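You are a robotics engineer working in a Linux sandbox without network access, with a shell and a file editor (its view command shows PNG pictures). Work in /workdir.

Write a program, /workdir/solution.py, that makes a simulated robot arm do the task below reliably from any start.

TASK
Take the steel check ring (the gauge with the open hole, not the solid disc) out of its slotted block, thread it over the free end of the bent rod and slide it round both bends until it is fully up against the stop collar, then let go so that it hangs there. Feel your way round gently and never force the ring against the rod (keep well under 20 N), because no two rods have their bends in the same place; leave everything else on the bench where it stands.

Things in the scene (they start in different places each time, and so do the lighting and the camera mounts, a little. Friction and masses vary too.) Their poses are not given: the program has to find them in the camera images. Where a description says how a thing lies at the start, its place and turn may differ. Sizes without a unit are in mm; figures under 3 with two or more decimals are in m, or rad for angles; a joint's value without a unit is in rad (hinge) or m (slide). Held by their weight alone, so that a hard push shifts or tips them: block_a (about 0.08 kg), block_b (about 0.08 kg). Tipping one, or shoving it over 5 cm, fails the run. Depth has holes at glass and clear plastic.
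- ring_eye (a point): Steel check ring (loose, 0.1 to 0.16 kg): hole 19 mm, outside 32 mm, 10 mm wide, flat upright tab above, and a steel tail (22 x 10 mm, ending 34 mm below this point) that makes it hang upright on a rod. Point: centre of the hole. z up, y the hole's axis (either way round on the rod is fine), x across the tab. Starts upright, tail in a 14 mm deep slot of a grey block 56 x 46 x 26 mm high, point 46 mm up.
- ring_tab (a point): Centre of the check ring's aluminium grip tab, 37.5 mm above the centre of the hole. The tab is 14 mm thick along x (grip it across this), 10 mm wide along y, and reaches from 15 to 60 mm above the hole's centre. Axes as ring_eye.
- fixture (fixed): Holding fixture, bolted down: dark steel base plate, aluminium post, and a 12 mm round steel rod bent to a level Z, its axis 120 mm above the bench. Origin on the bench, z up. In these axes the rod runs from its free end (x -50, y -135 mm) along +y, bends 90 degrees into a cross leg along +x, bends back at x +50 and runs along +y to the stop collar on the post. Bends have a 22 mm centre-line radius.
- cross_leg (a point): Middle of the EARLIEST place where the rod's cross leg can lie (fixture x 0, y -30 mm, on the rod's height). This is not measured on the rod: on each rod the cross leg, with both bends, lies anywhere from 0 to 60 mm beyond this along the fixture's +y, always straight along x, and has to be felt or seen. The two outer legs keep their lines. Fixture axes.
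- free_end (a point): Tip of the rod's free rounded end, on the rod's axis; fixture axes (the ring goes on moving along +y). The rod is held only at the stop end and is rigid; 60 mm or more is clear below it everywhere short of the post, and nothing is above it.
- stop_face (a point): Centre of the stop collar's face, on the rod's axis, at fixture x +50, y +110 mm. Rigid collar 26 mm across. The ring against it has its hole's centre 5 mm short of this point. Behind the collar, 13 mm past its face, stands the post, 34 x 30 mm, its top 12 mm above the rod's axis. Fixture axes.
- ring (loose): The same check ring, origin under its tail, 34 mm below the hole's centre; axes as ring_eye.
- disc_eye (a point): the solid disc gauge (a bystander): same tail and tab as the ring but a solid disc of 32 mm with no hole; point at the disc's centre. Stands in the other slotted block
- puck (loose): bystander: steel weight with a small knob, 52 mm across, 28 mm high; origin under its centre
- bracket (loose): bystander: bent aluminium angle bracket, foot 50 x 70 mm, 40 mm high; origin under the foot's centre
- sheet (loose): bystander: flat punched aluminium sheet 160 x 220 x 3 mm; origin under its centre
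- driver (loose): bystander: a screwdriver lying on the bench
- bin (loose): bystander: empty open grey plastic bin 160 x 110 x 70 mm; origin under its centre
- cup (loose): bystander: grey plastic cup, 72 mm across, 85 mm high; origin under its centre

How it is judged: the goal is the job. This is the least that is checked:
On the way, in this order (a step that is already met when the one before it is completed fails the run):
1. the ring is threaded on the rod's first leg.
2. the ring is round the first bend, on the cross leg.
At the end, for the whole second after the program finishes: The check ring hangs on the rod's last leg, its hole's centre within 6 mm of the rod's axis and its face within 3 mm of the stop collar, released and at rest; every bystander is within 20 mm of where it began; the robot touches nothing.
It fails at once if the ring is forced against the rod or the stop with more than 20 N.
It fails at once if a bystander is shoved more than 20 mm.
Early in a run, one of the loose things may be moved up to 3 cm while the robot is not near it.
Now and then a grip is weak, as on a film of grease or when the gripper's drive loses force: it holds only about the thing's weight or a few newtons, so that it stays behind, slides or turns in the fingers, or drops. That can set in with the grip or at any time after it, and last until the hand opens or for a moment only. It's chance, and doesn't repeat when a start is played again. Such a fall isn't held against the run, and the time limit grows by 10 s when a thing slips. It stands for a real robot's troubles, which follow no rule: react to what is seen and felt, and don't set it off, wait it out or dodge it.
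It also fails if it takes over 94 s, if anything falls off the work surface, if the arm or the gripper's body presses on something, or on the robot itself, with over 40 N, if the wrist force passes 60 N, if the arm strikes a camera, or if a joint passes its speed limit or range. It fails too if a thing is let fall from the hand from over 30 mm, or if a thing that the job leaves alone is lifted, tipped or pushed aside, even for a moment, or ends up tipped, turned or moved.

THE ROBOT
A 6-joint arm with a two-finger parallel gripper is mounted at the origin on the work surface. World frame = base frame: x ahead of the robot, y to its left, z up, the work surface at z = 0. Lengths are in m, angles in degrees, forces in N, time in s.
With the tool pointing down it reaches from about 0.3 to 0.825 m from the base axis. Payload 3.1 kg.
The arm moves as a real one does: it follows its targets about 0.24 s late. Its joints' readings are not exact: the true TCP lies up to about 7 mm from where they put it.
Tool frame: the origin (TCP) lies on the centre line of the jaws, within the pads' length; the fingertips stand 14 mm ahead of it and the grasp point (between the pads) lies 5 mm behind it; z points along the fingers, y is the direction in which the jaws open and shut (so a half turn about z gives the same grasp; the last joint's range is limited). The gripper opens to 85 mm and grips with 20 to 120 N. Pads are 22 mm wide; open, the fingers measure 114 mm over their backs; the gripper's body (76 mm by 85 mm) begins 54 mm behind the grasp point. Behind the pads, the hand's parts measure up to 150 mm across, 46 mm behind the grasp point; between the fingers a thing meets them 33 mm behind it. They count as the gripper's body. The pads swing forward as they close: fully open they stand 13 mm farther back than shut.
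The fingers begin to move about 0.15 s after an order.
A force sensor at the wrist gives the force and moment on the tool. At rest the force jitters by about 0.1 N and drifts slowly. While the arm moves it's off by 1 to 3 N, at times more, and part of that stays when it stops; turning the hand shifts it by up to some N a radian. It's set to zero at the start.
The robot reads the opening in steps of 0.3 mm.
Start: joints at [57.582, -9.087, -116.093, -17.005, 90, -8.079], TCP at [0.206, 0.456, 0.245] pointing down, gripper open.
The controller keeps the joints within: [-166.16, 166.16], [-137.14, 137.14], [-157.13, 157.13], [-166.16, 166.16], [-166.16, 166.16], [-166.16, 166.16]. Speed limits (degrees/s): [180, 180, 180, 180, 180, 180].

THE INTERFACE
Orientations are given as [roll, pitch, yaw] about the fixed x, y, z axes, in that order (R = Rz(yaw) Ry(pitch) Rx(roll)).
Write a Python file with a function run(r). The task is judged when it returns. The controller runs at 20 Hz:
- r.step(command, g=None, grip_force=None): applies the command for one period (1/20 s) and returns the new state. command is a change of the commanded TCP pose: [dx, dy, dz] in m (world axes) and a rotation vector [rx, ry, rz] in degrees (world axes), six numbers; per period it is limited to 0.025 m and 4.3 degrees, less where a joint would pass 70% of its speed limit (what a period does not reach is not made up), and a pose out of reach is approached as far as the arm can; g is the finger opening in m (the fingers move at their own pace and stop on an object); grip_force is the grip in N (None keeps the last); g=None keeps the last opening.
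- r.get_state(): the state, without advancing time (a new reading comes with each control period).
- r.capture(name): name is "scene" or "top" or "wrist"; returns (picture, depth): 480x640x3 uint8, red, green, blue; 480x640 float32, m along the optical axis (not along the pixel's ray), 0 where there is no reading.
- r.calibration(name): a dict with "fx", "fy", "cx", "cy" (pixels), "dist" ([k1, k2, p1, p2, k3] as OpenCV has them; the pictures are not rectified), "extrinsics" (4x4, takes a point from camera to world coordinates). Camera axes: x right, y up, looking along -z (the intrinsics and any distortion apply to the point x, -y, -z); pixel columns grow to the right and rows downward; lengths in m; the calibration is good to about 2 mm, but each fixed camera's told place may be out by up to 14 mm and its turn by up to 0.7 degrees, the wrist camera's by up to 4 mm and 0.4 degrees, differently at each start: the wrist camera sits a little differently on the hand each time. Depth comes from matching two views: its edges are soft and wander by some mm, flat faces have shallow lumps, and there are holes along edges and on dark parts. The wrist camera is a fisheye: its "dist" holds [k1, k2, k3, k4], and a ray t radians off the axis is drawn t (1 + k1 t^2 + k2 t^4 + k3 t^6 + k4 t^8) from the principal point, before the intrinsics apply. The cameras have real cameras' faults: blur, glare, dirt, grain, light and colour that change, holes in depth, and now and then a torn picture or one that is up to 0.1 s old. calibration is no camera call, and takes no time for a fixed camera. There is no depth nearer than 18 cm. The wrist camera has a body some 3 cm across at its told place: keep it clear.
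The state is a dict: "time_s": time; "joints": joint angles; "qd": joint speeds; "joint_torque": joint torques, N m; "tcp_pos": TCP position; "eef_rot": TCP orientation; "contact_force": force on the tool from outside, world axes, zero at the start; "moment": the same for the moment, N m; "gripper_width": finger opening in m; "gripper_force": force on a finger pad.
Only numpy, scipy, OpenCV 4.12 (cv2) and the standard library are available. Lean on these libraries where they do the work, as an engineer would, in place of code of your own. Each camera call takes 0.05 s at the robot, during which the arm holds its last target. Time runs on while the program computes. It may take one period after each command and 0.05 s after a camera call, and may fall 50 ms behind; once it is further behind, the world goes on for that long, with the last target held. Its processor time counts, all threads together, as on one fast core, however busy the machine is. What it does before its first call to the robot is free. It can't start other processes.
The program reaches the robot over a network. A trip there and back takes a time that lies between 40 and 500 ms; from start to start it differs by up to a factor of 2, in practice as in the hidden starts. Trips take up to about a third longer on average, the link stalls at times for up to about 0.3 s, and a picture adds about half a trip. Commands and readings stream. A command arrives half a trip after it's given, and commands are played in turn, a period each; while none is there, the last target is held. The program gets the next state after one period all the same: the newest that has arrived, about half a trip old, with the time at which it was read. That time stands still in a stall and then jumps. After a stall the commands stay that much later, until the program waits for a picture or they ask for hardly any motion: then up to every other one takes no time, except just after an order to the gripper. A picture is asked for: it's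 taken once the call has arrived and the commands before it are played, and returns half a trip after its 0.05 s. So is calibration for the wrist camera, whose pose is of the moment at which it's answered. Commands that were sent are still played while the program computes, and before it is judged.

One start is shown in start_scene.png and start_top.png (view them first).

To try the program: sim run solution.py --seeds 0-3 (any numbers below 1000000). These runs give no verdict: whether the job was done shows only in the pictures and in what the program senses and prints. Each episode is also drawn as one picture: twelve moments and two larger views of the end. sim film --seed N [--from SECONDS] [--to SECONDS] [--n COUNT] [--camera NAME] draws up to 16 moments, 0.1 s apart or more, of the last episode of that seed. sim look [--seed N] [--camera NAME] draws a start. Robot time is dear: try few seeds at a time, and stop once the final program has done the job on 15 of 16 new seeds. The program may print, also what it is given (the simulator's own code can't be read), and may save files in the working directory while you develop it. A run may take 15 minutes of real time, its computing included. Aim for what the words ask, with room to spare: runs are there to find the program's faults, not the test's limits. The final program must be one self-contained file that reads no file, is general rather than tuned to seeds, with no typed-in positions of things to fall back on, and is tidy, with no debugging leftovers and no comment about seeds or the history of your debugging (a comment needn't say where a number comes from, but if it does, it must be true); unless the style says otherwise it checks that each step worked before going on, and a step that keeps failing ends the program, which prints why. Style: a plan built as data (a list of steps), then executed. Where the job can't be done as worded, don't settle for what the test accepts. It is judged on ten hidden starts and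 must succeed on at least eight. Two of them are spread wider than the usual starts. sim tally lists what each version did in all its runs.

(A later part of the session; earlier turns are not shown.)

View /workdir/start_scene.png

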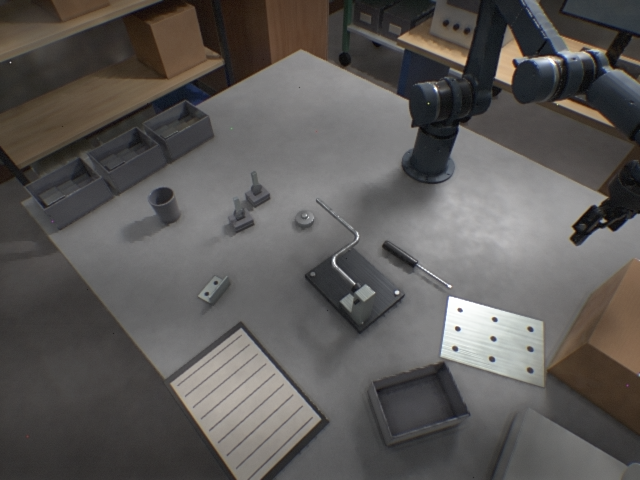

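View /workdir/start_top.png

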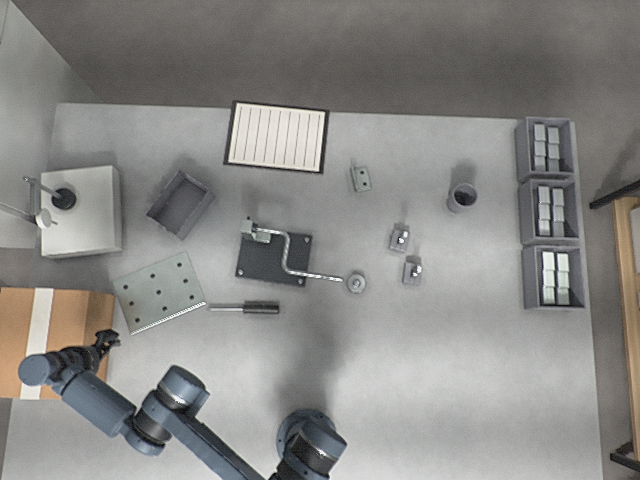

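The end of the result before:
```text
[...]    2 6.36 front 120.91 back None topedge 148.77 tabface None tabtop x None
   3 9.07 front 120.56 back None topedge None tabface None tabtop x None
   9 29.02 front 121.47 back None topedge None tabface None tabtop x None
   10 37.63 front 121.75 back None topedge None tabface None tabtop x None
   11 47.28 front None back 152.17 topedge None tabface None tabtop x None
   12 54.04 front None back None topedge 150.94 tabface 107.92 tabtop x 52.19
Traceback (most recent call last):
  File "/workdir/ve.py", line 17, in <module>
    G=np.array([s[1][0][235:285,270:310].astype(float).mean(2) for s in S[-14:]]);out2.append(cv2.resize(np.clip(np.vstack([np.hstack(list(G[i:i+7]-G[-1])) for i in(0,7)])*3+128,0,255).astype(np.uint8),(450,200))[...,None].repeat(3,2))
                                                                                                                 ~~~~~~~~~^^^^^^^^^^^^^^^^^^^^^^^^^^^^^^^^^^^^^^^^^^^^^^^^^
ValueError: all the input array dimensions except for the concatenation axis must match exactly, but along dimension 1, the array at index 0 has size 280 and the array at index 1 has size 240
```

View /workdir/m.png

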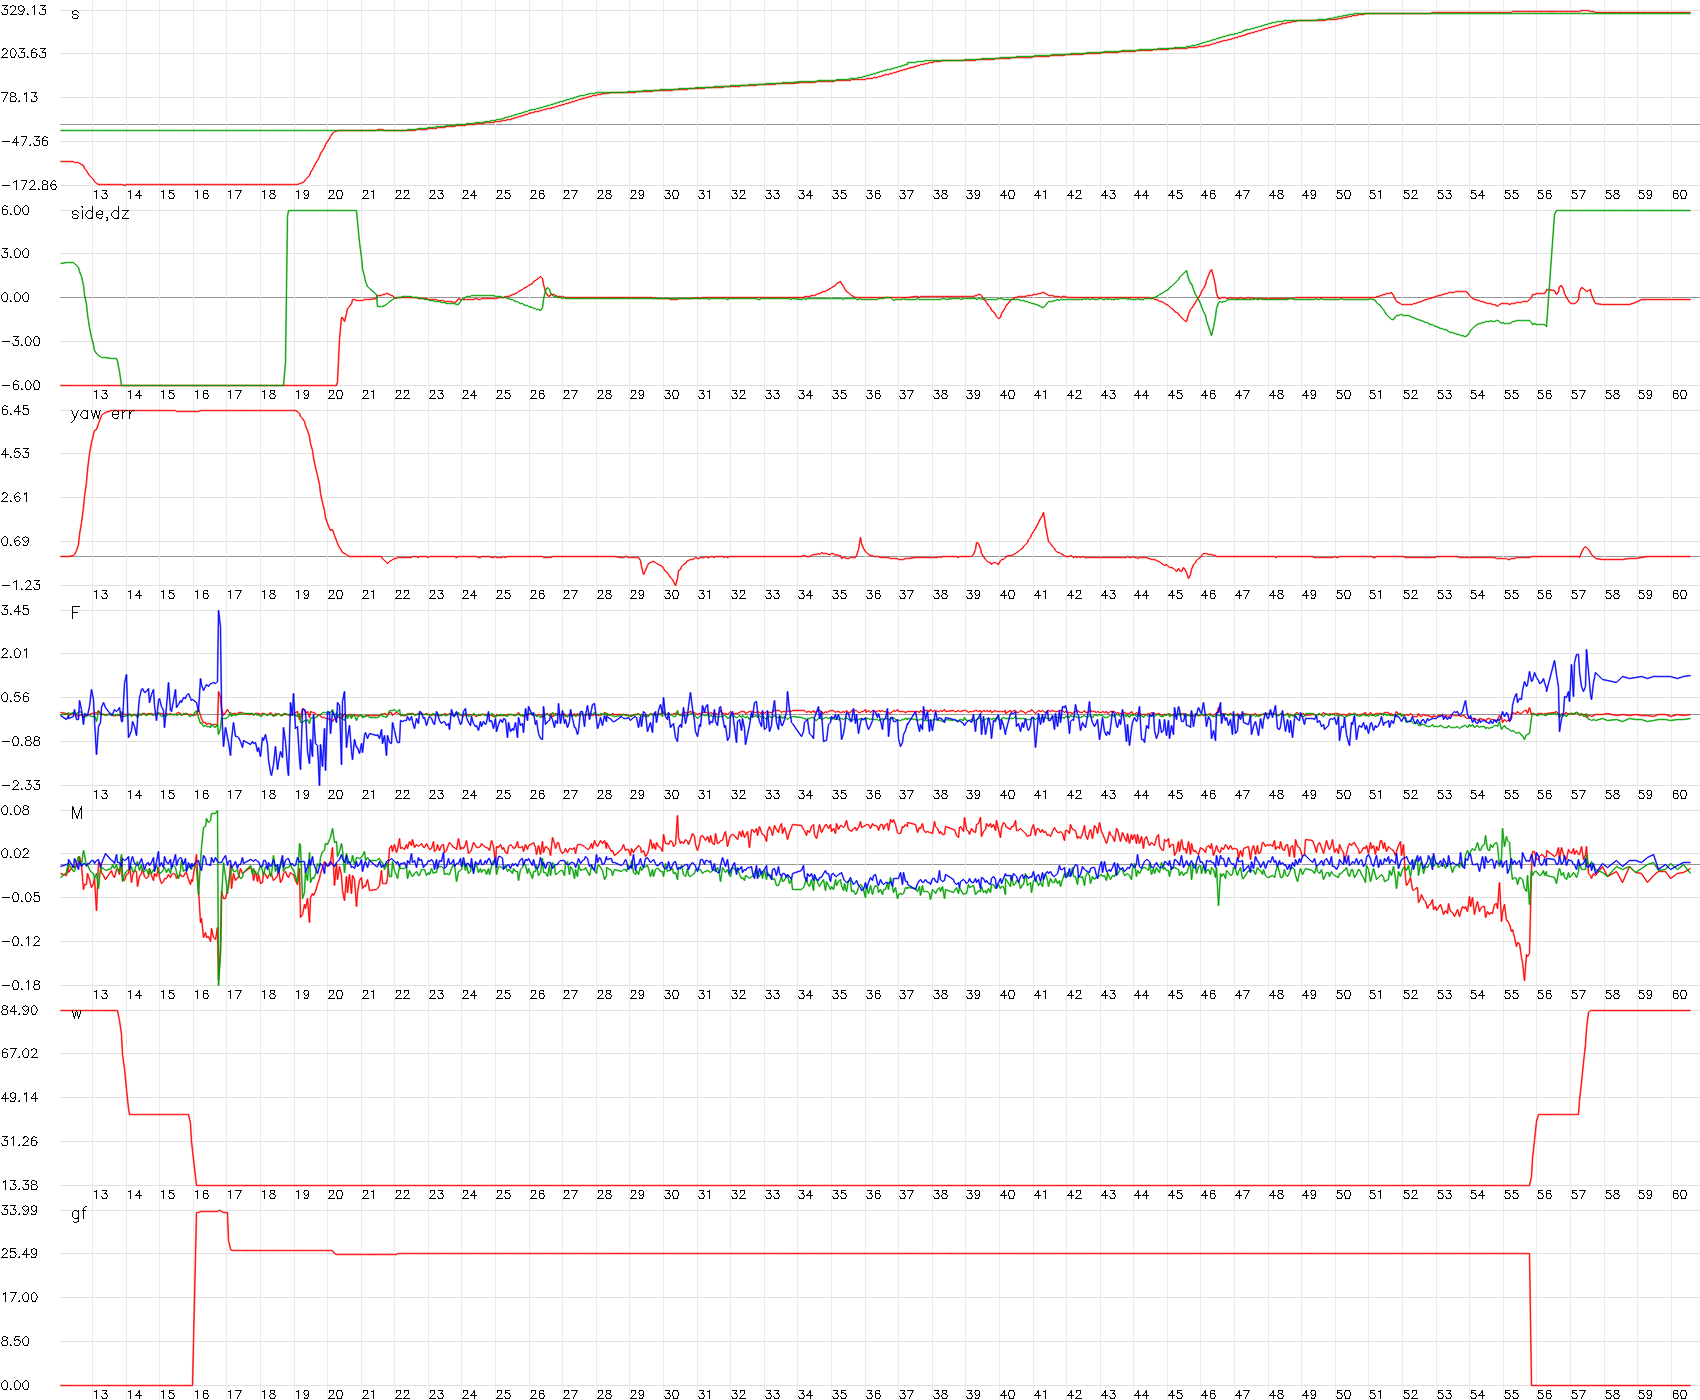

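```bash
cd /workdir; cat > vs.py <<'E'
from ve import *
rows=[]
for key in sys.argv[1:]:
    D=load(key);S=D['shots'][-14:]
    rows.append(np.hstack([cv2.resize(s[1][0][205:290,268:312,::-1],None,fx=3,fy=3,interpolation=cv2.INTER_CUBIC) for s in S]))
    G=[s[1][0].astype(np.float32).mean(2) for s in S];xs=[]
    for g in G:
        t=G[0][262:280,275:305];m=cv2.matchTemplate(cv2.resize(g[262:280,267:313],None,fx=10,fy=1),cv2.resize(t,None,fx=10,fy=1),cv2.TM_CCOEFF_NORMED);xs.append((m.argmax()-80)/10)
    print(key,np.array(xs),np.array([s[2]['time_s'] for s in S]))
cv2.imwrite('m.png',np.vstack(rows))
E
python3 vs.py 2947204 2668757 2782862
```

View /workdir/m.png

```text
2947204 [0. 0. 0. 0. 0. 0. 0. 0. 0. 0. 0. 0. 0. 0.] [58.52 58.74 58.92 59.09 59.26 59.45 59.62 59.79 59.97 60.13 60.31 60.48 60.64 60.83]
2668757 [0.  0.  0.  0.  0.  0.1 0.2 0.2 0.2 0.2 0.2 0.2 0.2 0.2] [58.09 58.33 58.51 58.7  58.87 59.06 59.23 59.4  59.58 59.77 59.95 60.14 60.33 60.51]
2782862 [0. 0. 0. 0. 0. 0. 0. 0. 0. 0. 0. 0. 0. 0.] [57.03 57.22 57.42 57.61 57.8  57.98 58.17 58.37 58.55 58.75 58.95 59.13 59.38 59.57]
```

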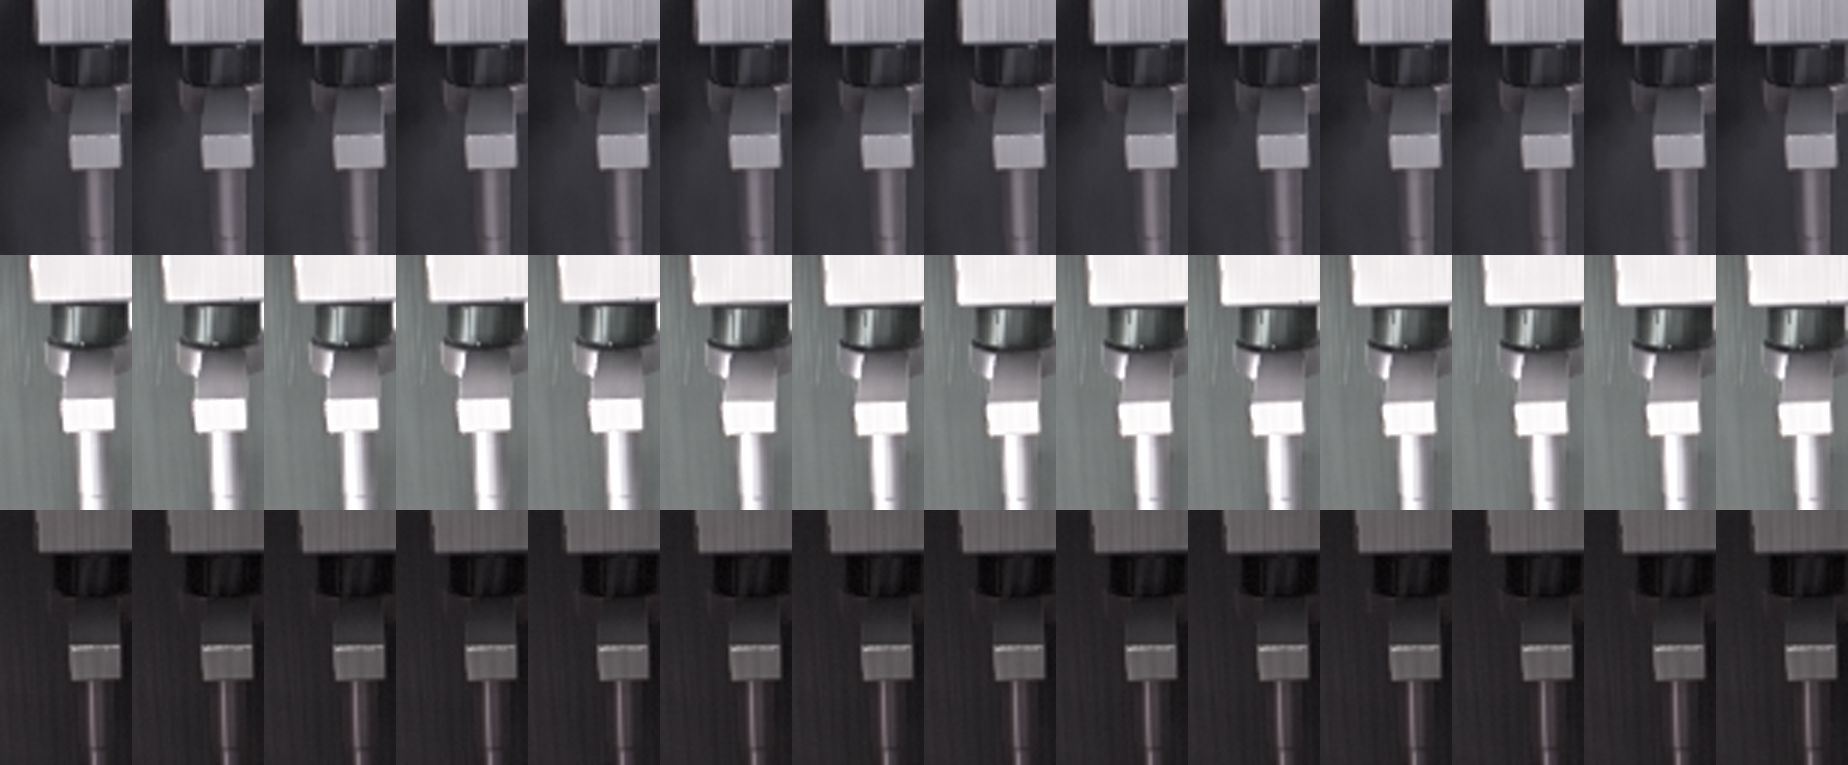

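```bash
cd /workdir; python3 - <<'E'
s=open('solution.py').read()
def rep(a,b):
    global s
    assert s.count(a)==1,(s.count(a),a); s=s.replace(a,b)
def span(a,b,new):
    global s
    i=s.index(a);j=s.index(b,i);s=s[:i]+new+s[j:]
rep("GIVE_WAY = 0.0015       # sidestep for each touch\n","")
rep("TIP_Y, CROSS_Y, CROSS_RANGE, STOP_Y, POST_Y = -0.135, -0.030, 0.060, 0.110, 0.123","TIP_Y, CROSS_Y, CROSS_RANGE, STOP_Y = -0.135, -0.030, 0.060, 0.110\nPOST_Y, POST_BACK_Y, POST_TOP = 0.123, 0.153, 0.132")
span("    def give_way(self):","    def seat(self):",'''    def give_way(self):
        """Go back to where the touch was felt and centre the hole on the rod, which lies along the force."""
        robot = self.robot
        force, hole = robot.force(), robot.state["tcp_pos"] + robot.axes() @ self.held.centre
        felt_at = self.rod.nearest(hole - self.offset)[0]
        point, yaw = self.rod.at(felt_at)
        across = force - (force @ heading(yaw)) * heading(yaw)
        if norm(across) > FELT / 2:
            away = across / norm(across)
            strayed = (hole - point - self.offset) @ away
            self.offset = self.offset + away * np.clip(strayed + 0.7 * PLAY, 0, PLAY)
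        self.s = min(self.s, felt_at - (0.001 if felt_at > HALF_WIDTH else 0.004))
        robot.move(self.pose_on_rod(self.s), speed=0.03)
        self.check_grip()
        robot.move(self.pose_on_rod(self.s), speed=0.03)
        robot.settle()

''')
rep("(a, b, BEND_SPEED), (c, d, BEND_SPEED)","(a, b + 0.003, BEND_SPEED), (c, d + 0.003, BEND_SPEED),\n                ")
rep("BEND_SPEED),\n                , (goal","BEND_SPEED),\n                 (goal")
rep("robot.creep(along, 0.006, TOUCH_SPEED, 0.8)","robot.creep(along, 0.0045, TOUCH_SPEED, 0.8)")
rep('''its pose, or None."""
        point, yaw = self.rod.at(self.s)''','''its pose, or None, and the view."""
        point, yaw = self.rod.at(self.s)''')
rep('''        if len(tab) < 30:
            return None
''','''        if len(tab) < 30:
            return None, view
''')
rep('''"xy")
        return ring if ring and on_ring.mean() > 0.6 else None''','''"xy")
        return (ring if ring and on_ring.mean() > 0.6 else None), view''')
rep('''        ring = self.hanging_ring()
        if not ring:
            raise StepFailed("the ring is not on the rod"''','''        ring = self.hanging_ring()[0] or self.hanging_ring()[0]
        if not ring:
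            raise StepFailed("the ring is not on the rod"''')
span("    def check_result(self):","        if gap > 0.002:",'''    def check_result(self):
        """Measure the gap to the collar against the post's back edge, in one picture."""
        ring, view = self.hanging_ring()
        x, y, z = self.rod.local(view.points_near(self.rod.at(self.rod.length)[0], 0.07)).T
        post = y[(np.abs(x - LEG_X) < 0.011) & (np.abs(z - POST_TOP) < 0.004) & (y > POST_Y)]
        if not ring:
            raise StepFailed("the ring is not seen on the rod")
        edge_error = np.percentile(post, 99) - POST_BACK_Y if len(post) > 200 else 0.0
        collar = STOP_Y + (edge_error if abs(edge_error) < 0.002 else 0.0)
        gap = collar - HALF_WIDTH - self.rod.local(ring.centre + 0.03 * ring.axes[:, 2])[1]
''')
rep("if gap > 0.002:","if gap > 0.0016:")
open('solution.py','w').write(s)
E
cat > f_off.py <<'E'
_mr=Job.measure_rod
def _mr2(job):
    _mr(job); job.rod.origin=job.rod.origin+job.rod.axes@np.array(OFF)
PLAN[1]=PLAN[1]._replace(action=_mr2)
E
cat > f_lose.py <<'E'
_st2=Robot.step;_L=[0]
def _st3(self,pose):
    j=JOB[0]
    if j.rod and j.s>j.rod.marks[0]+.02 and _L[0]<90:
        _L[0]+=1; self.opening=.0175 if _L[0]<90 else 0.
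        j.robot.holds_tab=(lambda:True) if _L[0]<90 else (lambda:Robot.holds_tab(self))
    _st2(self,pose)
Robot.step=_st3
E
cat > f_drop.py <<'E'
_carry=Job.carry;_D=[]
def _carry2(job):
    if _D: return _carry(job)
    _D.append(1);rb=job.robot;p=rb.target.copy();tip=job.rod.at(0)[0]
    things=np.vstack([v.things() for v in job.bench_views]);T=cKDTree(things[:,:2]);rng=np.random.default_rng(int(p[0]*1e5))
    for k in range(2000):
        c=(p[:2]+tip[:2])/2+rng.normal(size=2)*(.02+k*.0002)
        if T.query(c)[0]>.075 and .4<norm(c)<.68:break
    a=hand_pose(np.r_[c,job.rod.origin[2]+.098],p[3]+rng.uniform(-1.5,.3),rng.choice([-.4,.4]))
    t0=rb.state['time_s'];rb.travel(a,.22);rb.settle(.003);rb.grip(WIDE);rb.move(hand_pose(np.r_[c,.22],a[3]));print('drop took',rb.state['time_s']-t0)
    raise StepFailed('test drop','find fallen ring')
PLAN[4]=PLAN[4]._replace(action=_carry2)
_wrap(Job,'plan_standing',lambda a,v:(v[0]*[1e3,1e3,1e3,57.3,57.3],v[1]*[1e3,1e3,1e3,57.3,57.3]))
E
(cat solution.py devtail.py f_off.py; echo "OFF=[.0035,.003,.002]") > dev.py; sim run dev.py --seeds 6; python3 vl.py 20 95; cp m.png m2.png
cat solution.py devtail.py f_lose.py > dev.py; sim run dev.py --seeds 7
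cat solution.py devtail.py f_drop.py > dev.py; sim run dev.py --seeds 8
```

View /workdir/m2.png

```text
seed 6: stopped at 104.01 s: out of time (104.01 s, 0.26 s of it while the program computed)
  peaks (forces smoothed over 0.04 s; joint_speed as a share of its limit): {'wrist_N': 12.14, 'joint_speed': 0.46}
  printed:
      0.0 s  survey: ok
           fit_rod (array([554.21,  74.48, -92.29,  58.7 ]), array([ 1.03, -1.05,  7.88]), [np.float64(-0.63), np.float64(-0.51), np.float64(-0.66)])
      9.1 s  measure rod: ok
           fit_ring ((array([ 549.77, -206.51,   45.48]), array([ 0.  , -0.01,  1.  ]), 99), 820, 850)
           hole_depth 10.2
     10.8 s  find ring: ok
           fit_ring ((array([ 550.36, -206.75,   45.38]), array([-0.01,  0.01,  1.  ]), 100), 742, 768)
           fit_ring ((array([ 0.44, -0.1 , 47.86]), array([-0.01,  0.  , -1.  ]), 180), 637, 683)
     16.5 s  pick: ok
           fit_ring ((array([ 0.62,  0.04, 47.92]), array([-0.01,  0.  , -1.  ]), 180), 647, 791)
     20.9 s  carry: ok
           fit_ring ((array([ 0.6 ,  0.03, 48.15]), array([-0.01,  0.  , -1.  ]), 180), 394, 605)
           give_way (75, array([-1.5 ,  0.14, -2.22]))
           fit_ring ((array([ 0.84, -0.07, 48.27]), array([-0.01,  0.  , -1.  ]), 180), 318, 420)
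     31.5 s  thread: ok
           fit_ring ((array([ 0.93, -0.57, 47.89]), array([-0.,  0., -1.]), 180), 381, 537)
           give_way (182, array([-1.7 , -2.06, -2.35]))
           fit_ring ((array([ 0.43, -0.43, 48.13]), array([-0.01,  0.  , -1.  ]), 180), 393, 452)
     44.1 s  first bend: ok
           fit_ring ((array([ 1.02, -0.19, 48.39]), array([-0.01,  0.  , -1.  ]), 180), 415, 525)
     53.7 s  second bend: ok
     55.2 s  last stretch: ok
           creep (array([ 49.06, 100.99, 116.41]), array([-0.18, -0.84,  0.11]))
     58.0 s  seat: ok
           fit_ring ((array([615.14, 172.23, 115.88]), array([-0.08,  0.03,  1.  ]), 85), 391, 404)
     59.0 s  check result: the ring hangs 4.4 mm short of the collar
           fit_ring ((array([614.07, 172.69, 115.71]), array([-0.05,  0.02,  1.  ]), 85), 398, 409)
     64.1 s  take ring on rod: ok
     64.1 s  thread: ok
     64.1 s  first bend: ok
     64.1 s  second bend: ok
     64.6 s  last stretch: ok
           creep None
     69.6 s  seat: ok
           fit_ring ((array([615.39, 171.76, 115.52]), array([0.02, 0.02, 1.  ]), 85), 375, 384)
     70.8 s  check result: the ring hangs 4.9 mm short of the collar
           fit_ring ((array([614.82, 171.64, 115.42]), array([0.02, 0.03, 1.  ]), 85), 358, 368)
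     76.4 s  take ring on rod: ok
     76.4 s  thread: ok
     76.4 s  first bend: ok
     76.4 s  second bend: ok
           give_way (317, array([-1.9 , -2.04, -1.1 ]))
           give_way (317, array([-1.91, -2.04, -1.01]))
           give_way (317, array([-1.91, -2.04, -1.  ]))
           give_way (317, array([-1.91, -2.04, -1.  ]))
           give_way (317, array([-1.92, -2.04, -0.98]))
           give_way (317, array([-1.92, -2.04, -0.98]))
     90.0 s  last stretch: the ring keeps catching on the rod
    key 3019153
           give_way (317, array([-1.92, -2.04, -0.98]))
           give_way (317, array([-1.92, -2.04, -0.98]))
           give_way (317, array([-1.92, -2.04, -0.98]))
           give_way (318, array([-1.92, -2.04, -0.98]))
           give_way (318, array([-1.92, -2.04, -0.98]))
           give_way (318, array([-1.92, -2.04, -0.98]))
    103.6 s  last stretch: the ring keeps catching on the rod
seed 6 drawn, picture: /workdir/pics/film_24_6.png
1 run
[0.14169707 0.17625459 0.23225459 0.26681211 0.32611504]
seed 7: ran (101.65 s, 0.28 s of it while the program computed)
  peaks (forces smoothed over 0.04 s; joint_speed as a share of its limit): {'wrist_N': 16.01, 'joint_speed': 0.45}
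  printed:
      0.0 s  survey: ok
           fit_rod (array([ 487.57,  200.78, -172.4 ,   18.92]), array([ 0.89,  1.09, 11.78]), [np.float64(-0.86), np.float64(-0.96), np.float64(-0.96)])
      8.8 s  measure rod: ok
           fit_ring ((array([ 524.96, -242.53,   44.2 ]), array([0., 0., 1.]), 102), 785, 811)
           hole_depth 8.9
     11.0 s  find ring: ok
           fit_ring ((array([ 525.34, -242.69,   44.12]), array([-0.  ,  0.01,  1.  ]), 103), 727, 758)
           fit_ring ((array([ 0.7 ,  0.11, 47.9 ]), array([-0.02,  0.  , -1.  ]), 180), 628, 673)
     17.0 s  pick: ok
           fit_ring ((array([ 0.8 ,  0.08, 47.86]), array([ 0.,  0., -1.]), 180), 683, 813)
     22.3 s  carry: ok
           fit_ring ((array([ 0.73,  0.14, 48.38]), array([-0.02,  0.  , -1.  ]), 180), 342, 376)
     29.2 s  thread: ok
     37.7 s  first bend: the ring slipped out of the fingers
           fit_ring ((array([445.61, 194.26, 114.63]), array([-0.04,  0.11,  0.99]), 16), 449, 471)
     44.4 s  take ring on rod: ok
     44.4 s  thread: ok
           fit_ring ((array([-1.2 , -0.45, 52.3 ]), array([ 0.01,  0.  , -1.  ]), 180), 444, 530)
     47.3 s  first bend: the ring slipped in the fingers
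           fit_ring ((array([450.11, 195.08, 114.87]), array([-0.01, -0.03,  1.  ]), 4), 361, 387)
     53.8 s  take ring on rod: ok
     53.8 s  thread: ok
           fit_ring ((array([ 0.37, -0.23, 48.59]), array([-0.03,  0.  , -1.  ]), 180), 365, 435)
           give_way (128, array([ 0.01, -0.06,  0.93]))
           fit_ring ((array([ 0.09, -0.46, 48.87]), array([-0.02,  0.  , -1.  ]), 180), 396, 422)
     61.1 s  first bend: ok
           fit_ring ((array([ 0.23, -0.55, 48.76]), array([-0.01,  0.  , -1.  ]), 180), 408, 447)
           give_way (205, array([ 0.01, -0.07, -1.58]))
           fit_ring ((array([ 0.16,  0.06, 48.6 ]), array([-0.02,  0.  , -1.  ]), 180), 372, 474)
           give_way (275, array([-0.01, -0.07, -4.09]))
           fit_ring ((array([ 0.03,  0.05, 48.75]), array([-0.01,  0.  , -1.  ]), 180), 366, 418)
     76.7 s  second bend: ok
     78.1 s  last stretch: ok
           creep (array([ 50.22, 103.  , 115.71]), array([-1.25, -0.68,  5.05]))
     80.8 s  seat: ok
           fit_ring ((array([557.88, 293.85, 114.35]), array([-0.03, -0.  ,  1.  ]), 80), 363, 375)
     81.9 s  check result: the ring hangs 2.3 mm short of the collar
           fit_ring ((array([555.37, 293.9 , 114.22]), array([ 0.01, -0.01,  1.  ]), 80), 340, 353)
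     87.2 s  take ring on rod: ok
     87.2 s  thread: ok
     87.2 s  first bend: ok
     87.2 s  second bend: ok
     87.2 s  last stretch: ok
           creep (array([ 50.68, 103.67, 116.56]), array([-4.25, -1.67, 10.12]))
     89.9 s  seat: ok
    key 2589641
           fit_ring ((array([556.89, 294.34, 114.18]), array([ 0.01, -0.01,  1.  ]), 80), 351, 367)
     90.9 s  check result: the ring hangs 2.2 mm short of the collar
           fit_ring ((array([555.05, 295.3 , 114.24]), array([ 0.03, -0.02,  1.  ]), 80), 338, 351)
     96.3 s  take ring on rod: ok
     96.3 s  thread: ok
     96.3 s  first bend: ok
     96.3 s  second bend: ok
     96.3 s  last stretch: ok
           creep (array([ 50.6 , 104.59, 116.54]), array([-4.25, -1.55,  9.44]))
     99.0 s  seat: ok
           fit_ring ((array([556.34, 294.8 , 114.4 ]), array([ 0.01, -0.  ,  1.  ]), 80), 357, 376)
    100.2 s  check result: the ring hangs 1.8 mm short of the collar
    Giving up: 'check result' failed 3 times.
    key 2589641
seed 7 drawn, picture: /workdir/pics/film_25_7.png
1 run
seed 8: ran (28.58 s, 0.36 s of it while the program computed)
  peaks (forces smoothed over 0.04 s; joint_speed as a share of its limit): {'wrist_N': 2.79, 'joint_speed': 0.46}
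  printed:
      0.1 s  survey: ok
           fit_rod (array([553.03, 148.45, 135.95,  51.45]), array([2.  , 1.46, 2.7 ]), [np.float64(-2.96), np.float64(-2.73), np.float64(-2.75)])
      9.2 s  measure rod: ok
           fit_ring ((array([ 599.09, -269.92,   43.08]), array([-0., -0.,  1.]), 64), 803, 895)
           hole_depth -1.4
           fit_ring ((array([ 456.47, -295.44,   43.64]), array([-0., -0.,  1.]), 64), 809, 831)
           hole_depth 10.1
     13.1 s  find ring: ok
           fit_ring ((array([ 456.8 , -295.59,   43.52]), array([0.  , 0.01, 1.  ]), 64), 725, 742)
           fit_ring ((array([ 0.23, -0.25, 47.7 ]), array([-0.01,  0.  , -1.  ]), 180), 654, 707)
     19.2 s  pick: ok
    drop took 6.316699999999997
     25.5 s  carry: test drop
           fit_ring ((array([  49.6 , -414.69,    2.57]), array([0.53, 0.85, 0.  ]), 238), 911, 961)
           fit_ring ((array([ 371.  , -632.57,   45.22]), array([-0.15, -0.9 , -0.4 ]), 150), 315, 2257)
     27.0 s  find fallen ring: ok
     27.0 s  stand ring up: there is no room for the hand round the fallen ring
     27.0 s  stand ring up: there is no room for the hand round the fallen ring
     27.0 s  stand ring up: there is no room for the hand round the fallen ring
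    Giving up: 'stand ring up' failed 3 times.
    key 3001090
seed 8 drawn, picture: /workdir/pics/film_26_8.png
1 run
```

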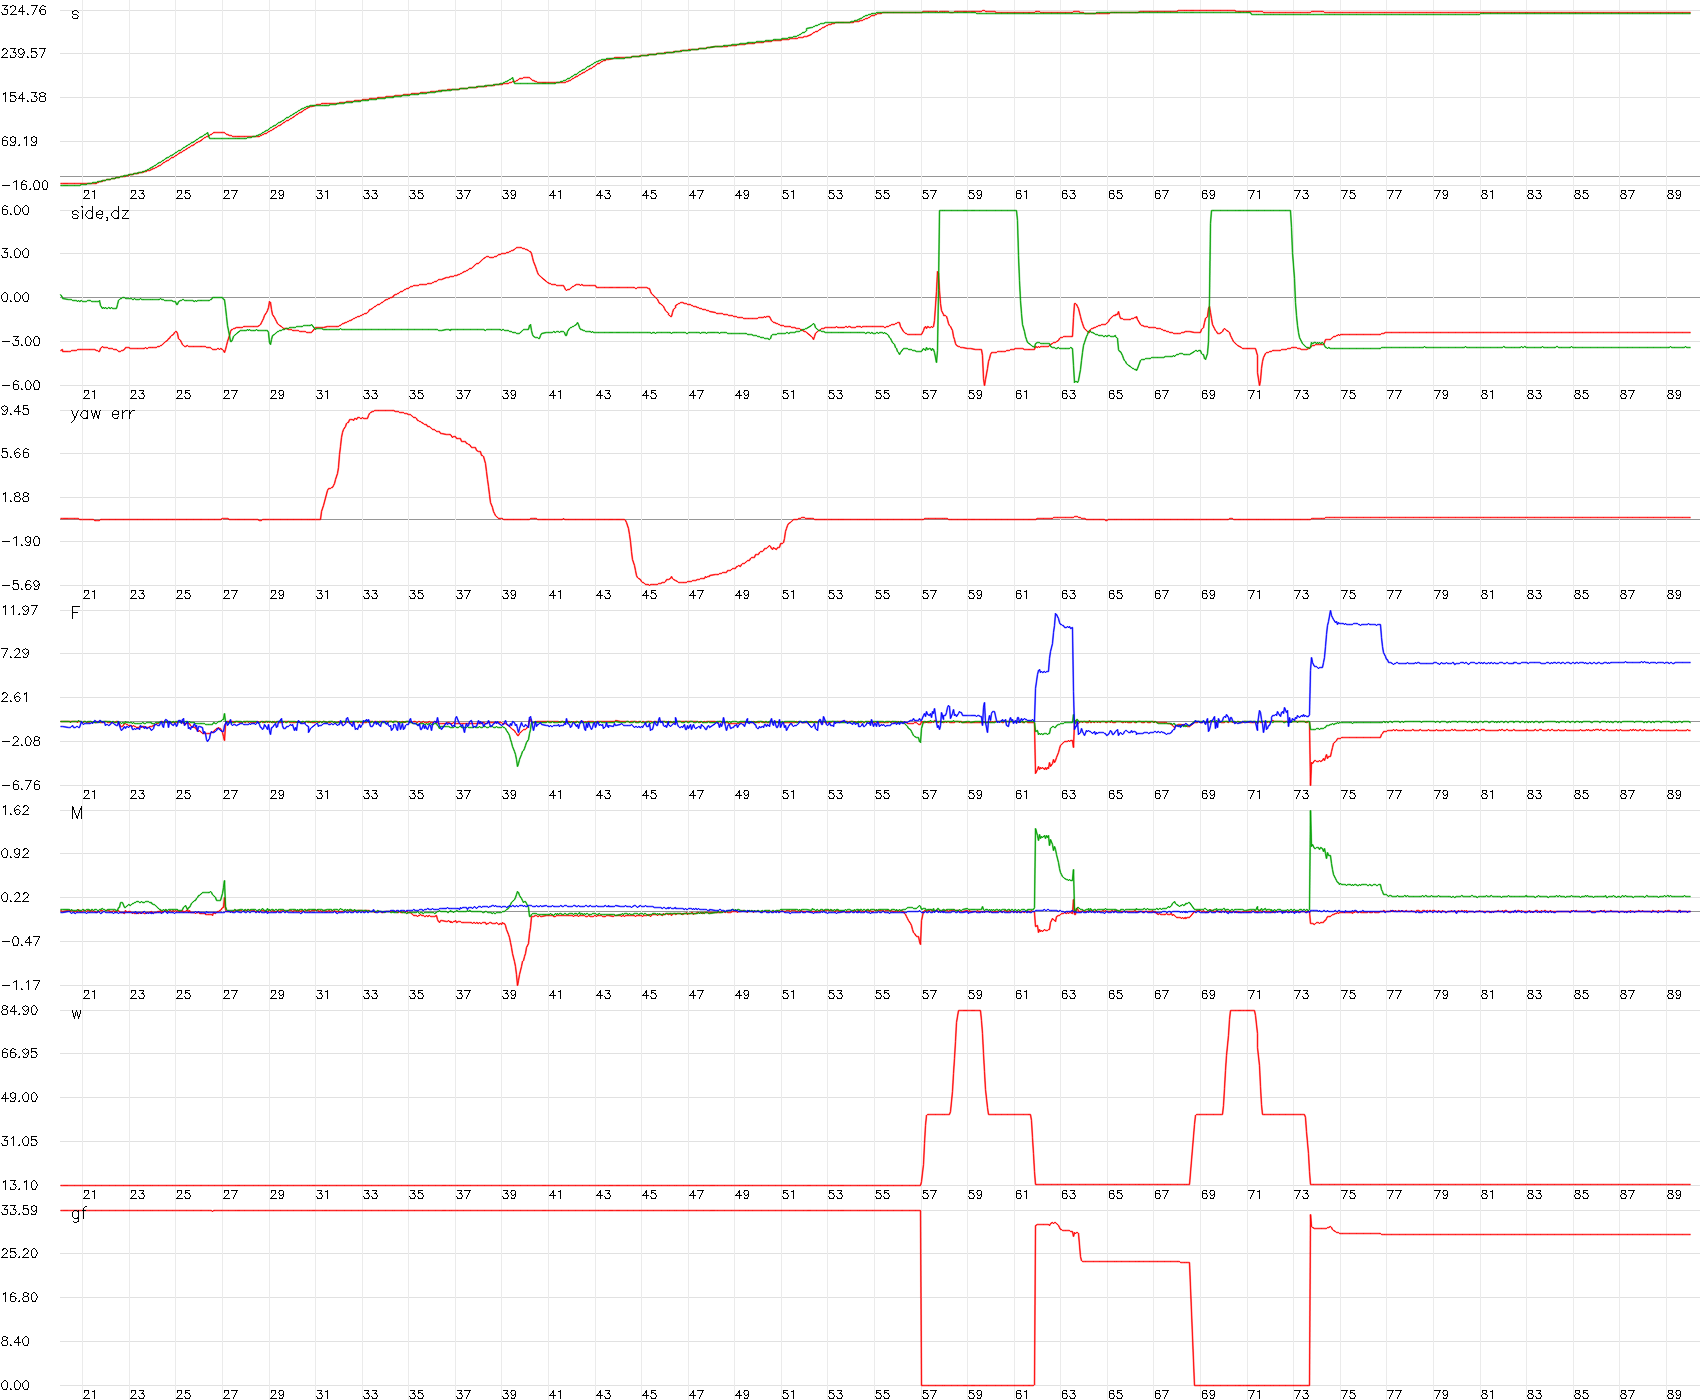

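```bash
cd /workdir; python3 vl.py 33 60 2589641; sim film --seed 8 --from 20 --to 27 --n 12 --camera top
```

View /workdir/m.png

View /workdir/pics/film_26_8.png

```text
[0.10192239 0.13647991 0.19247991 0.22703743 0.32611504]
picture: /workdir/pics/part_0_8.png
```

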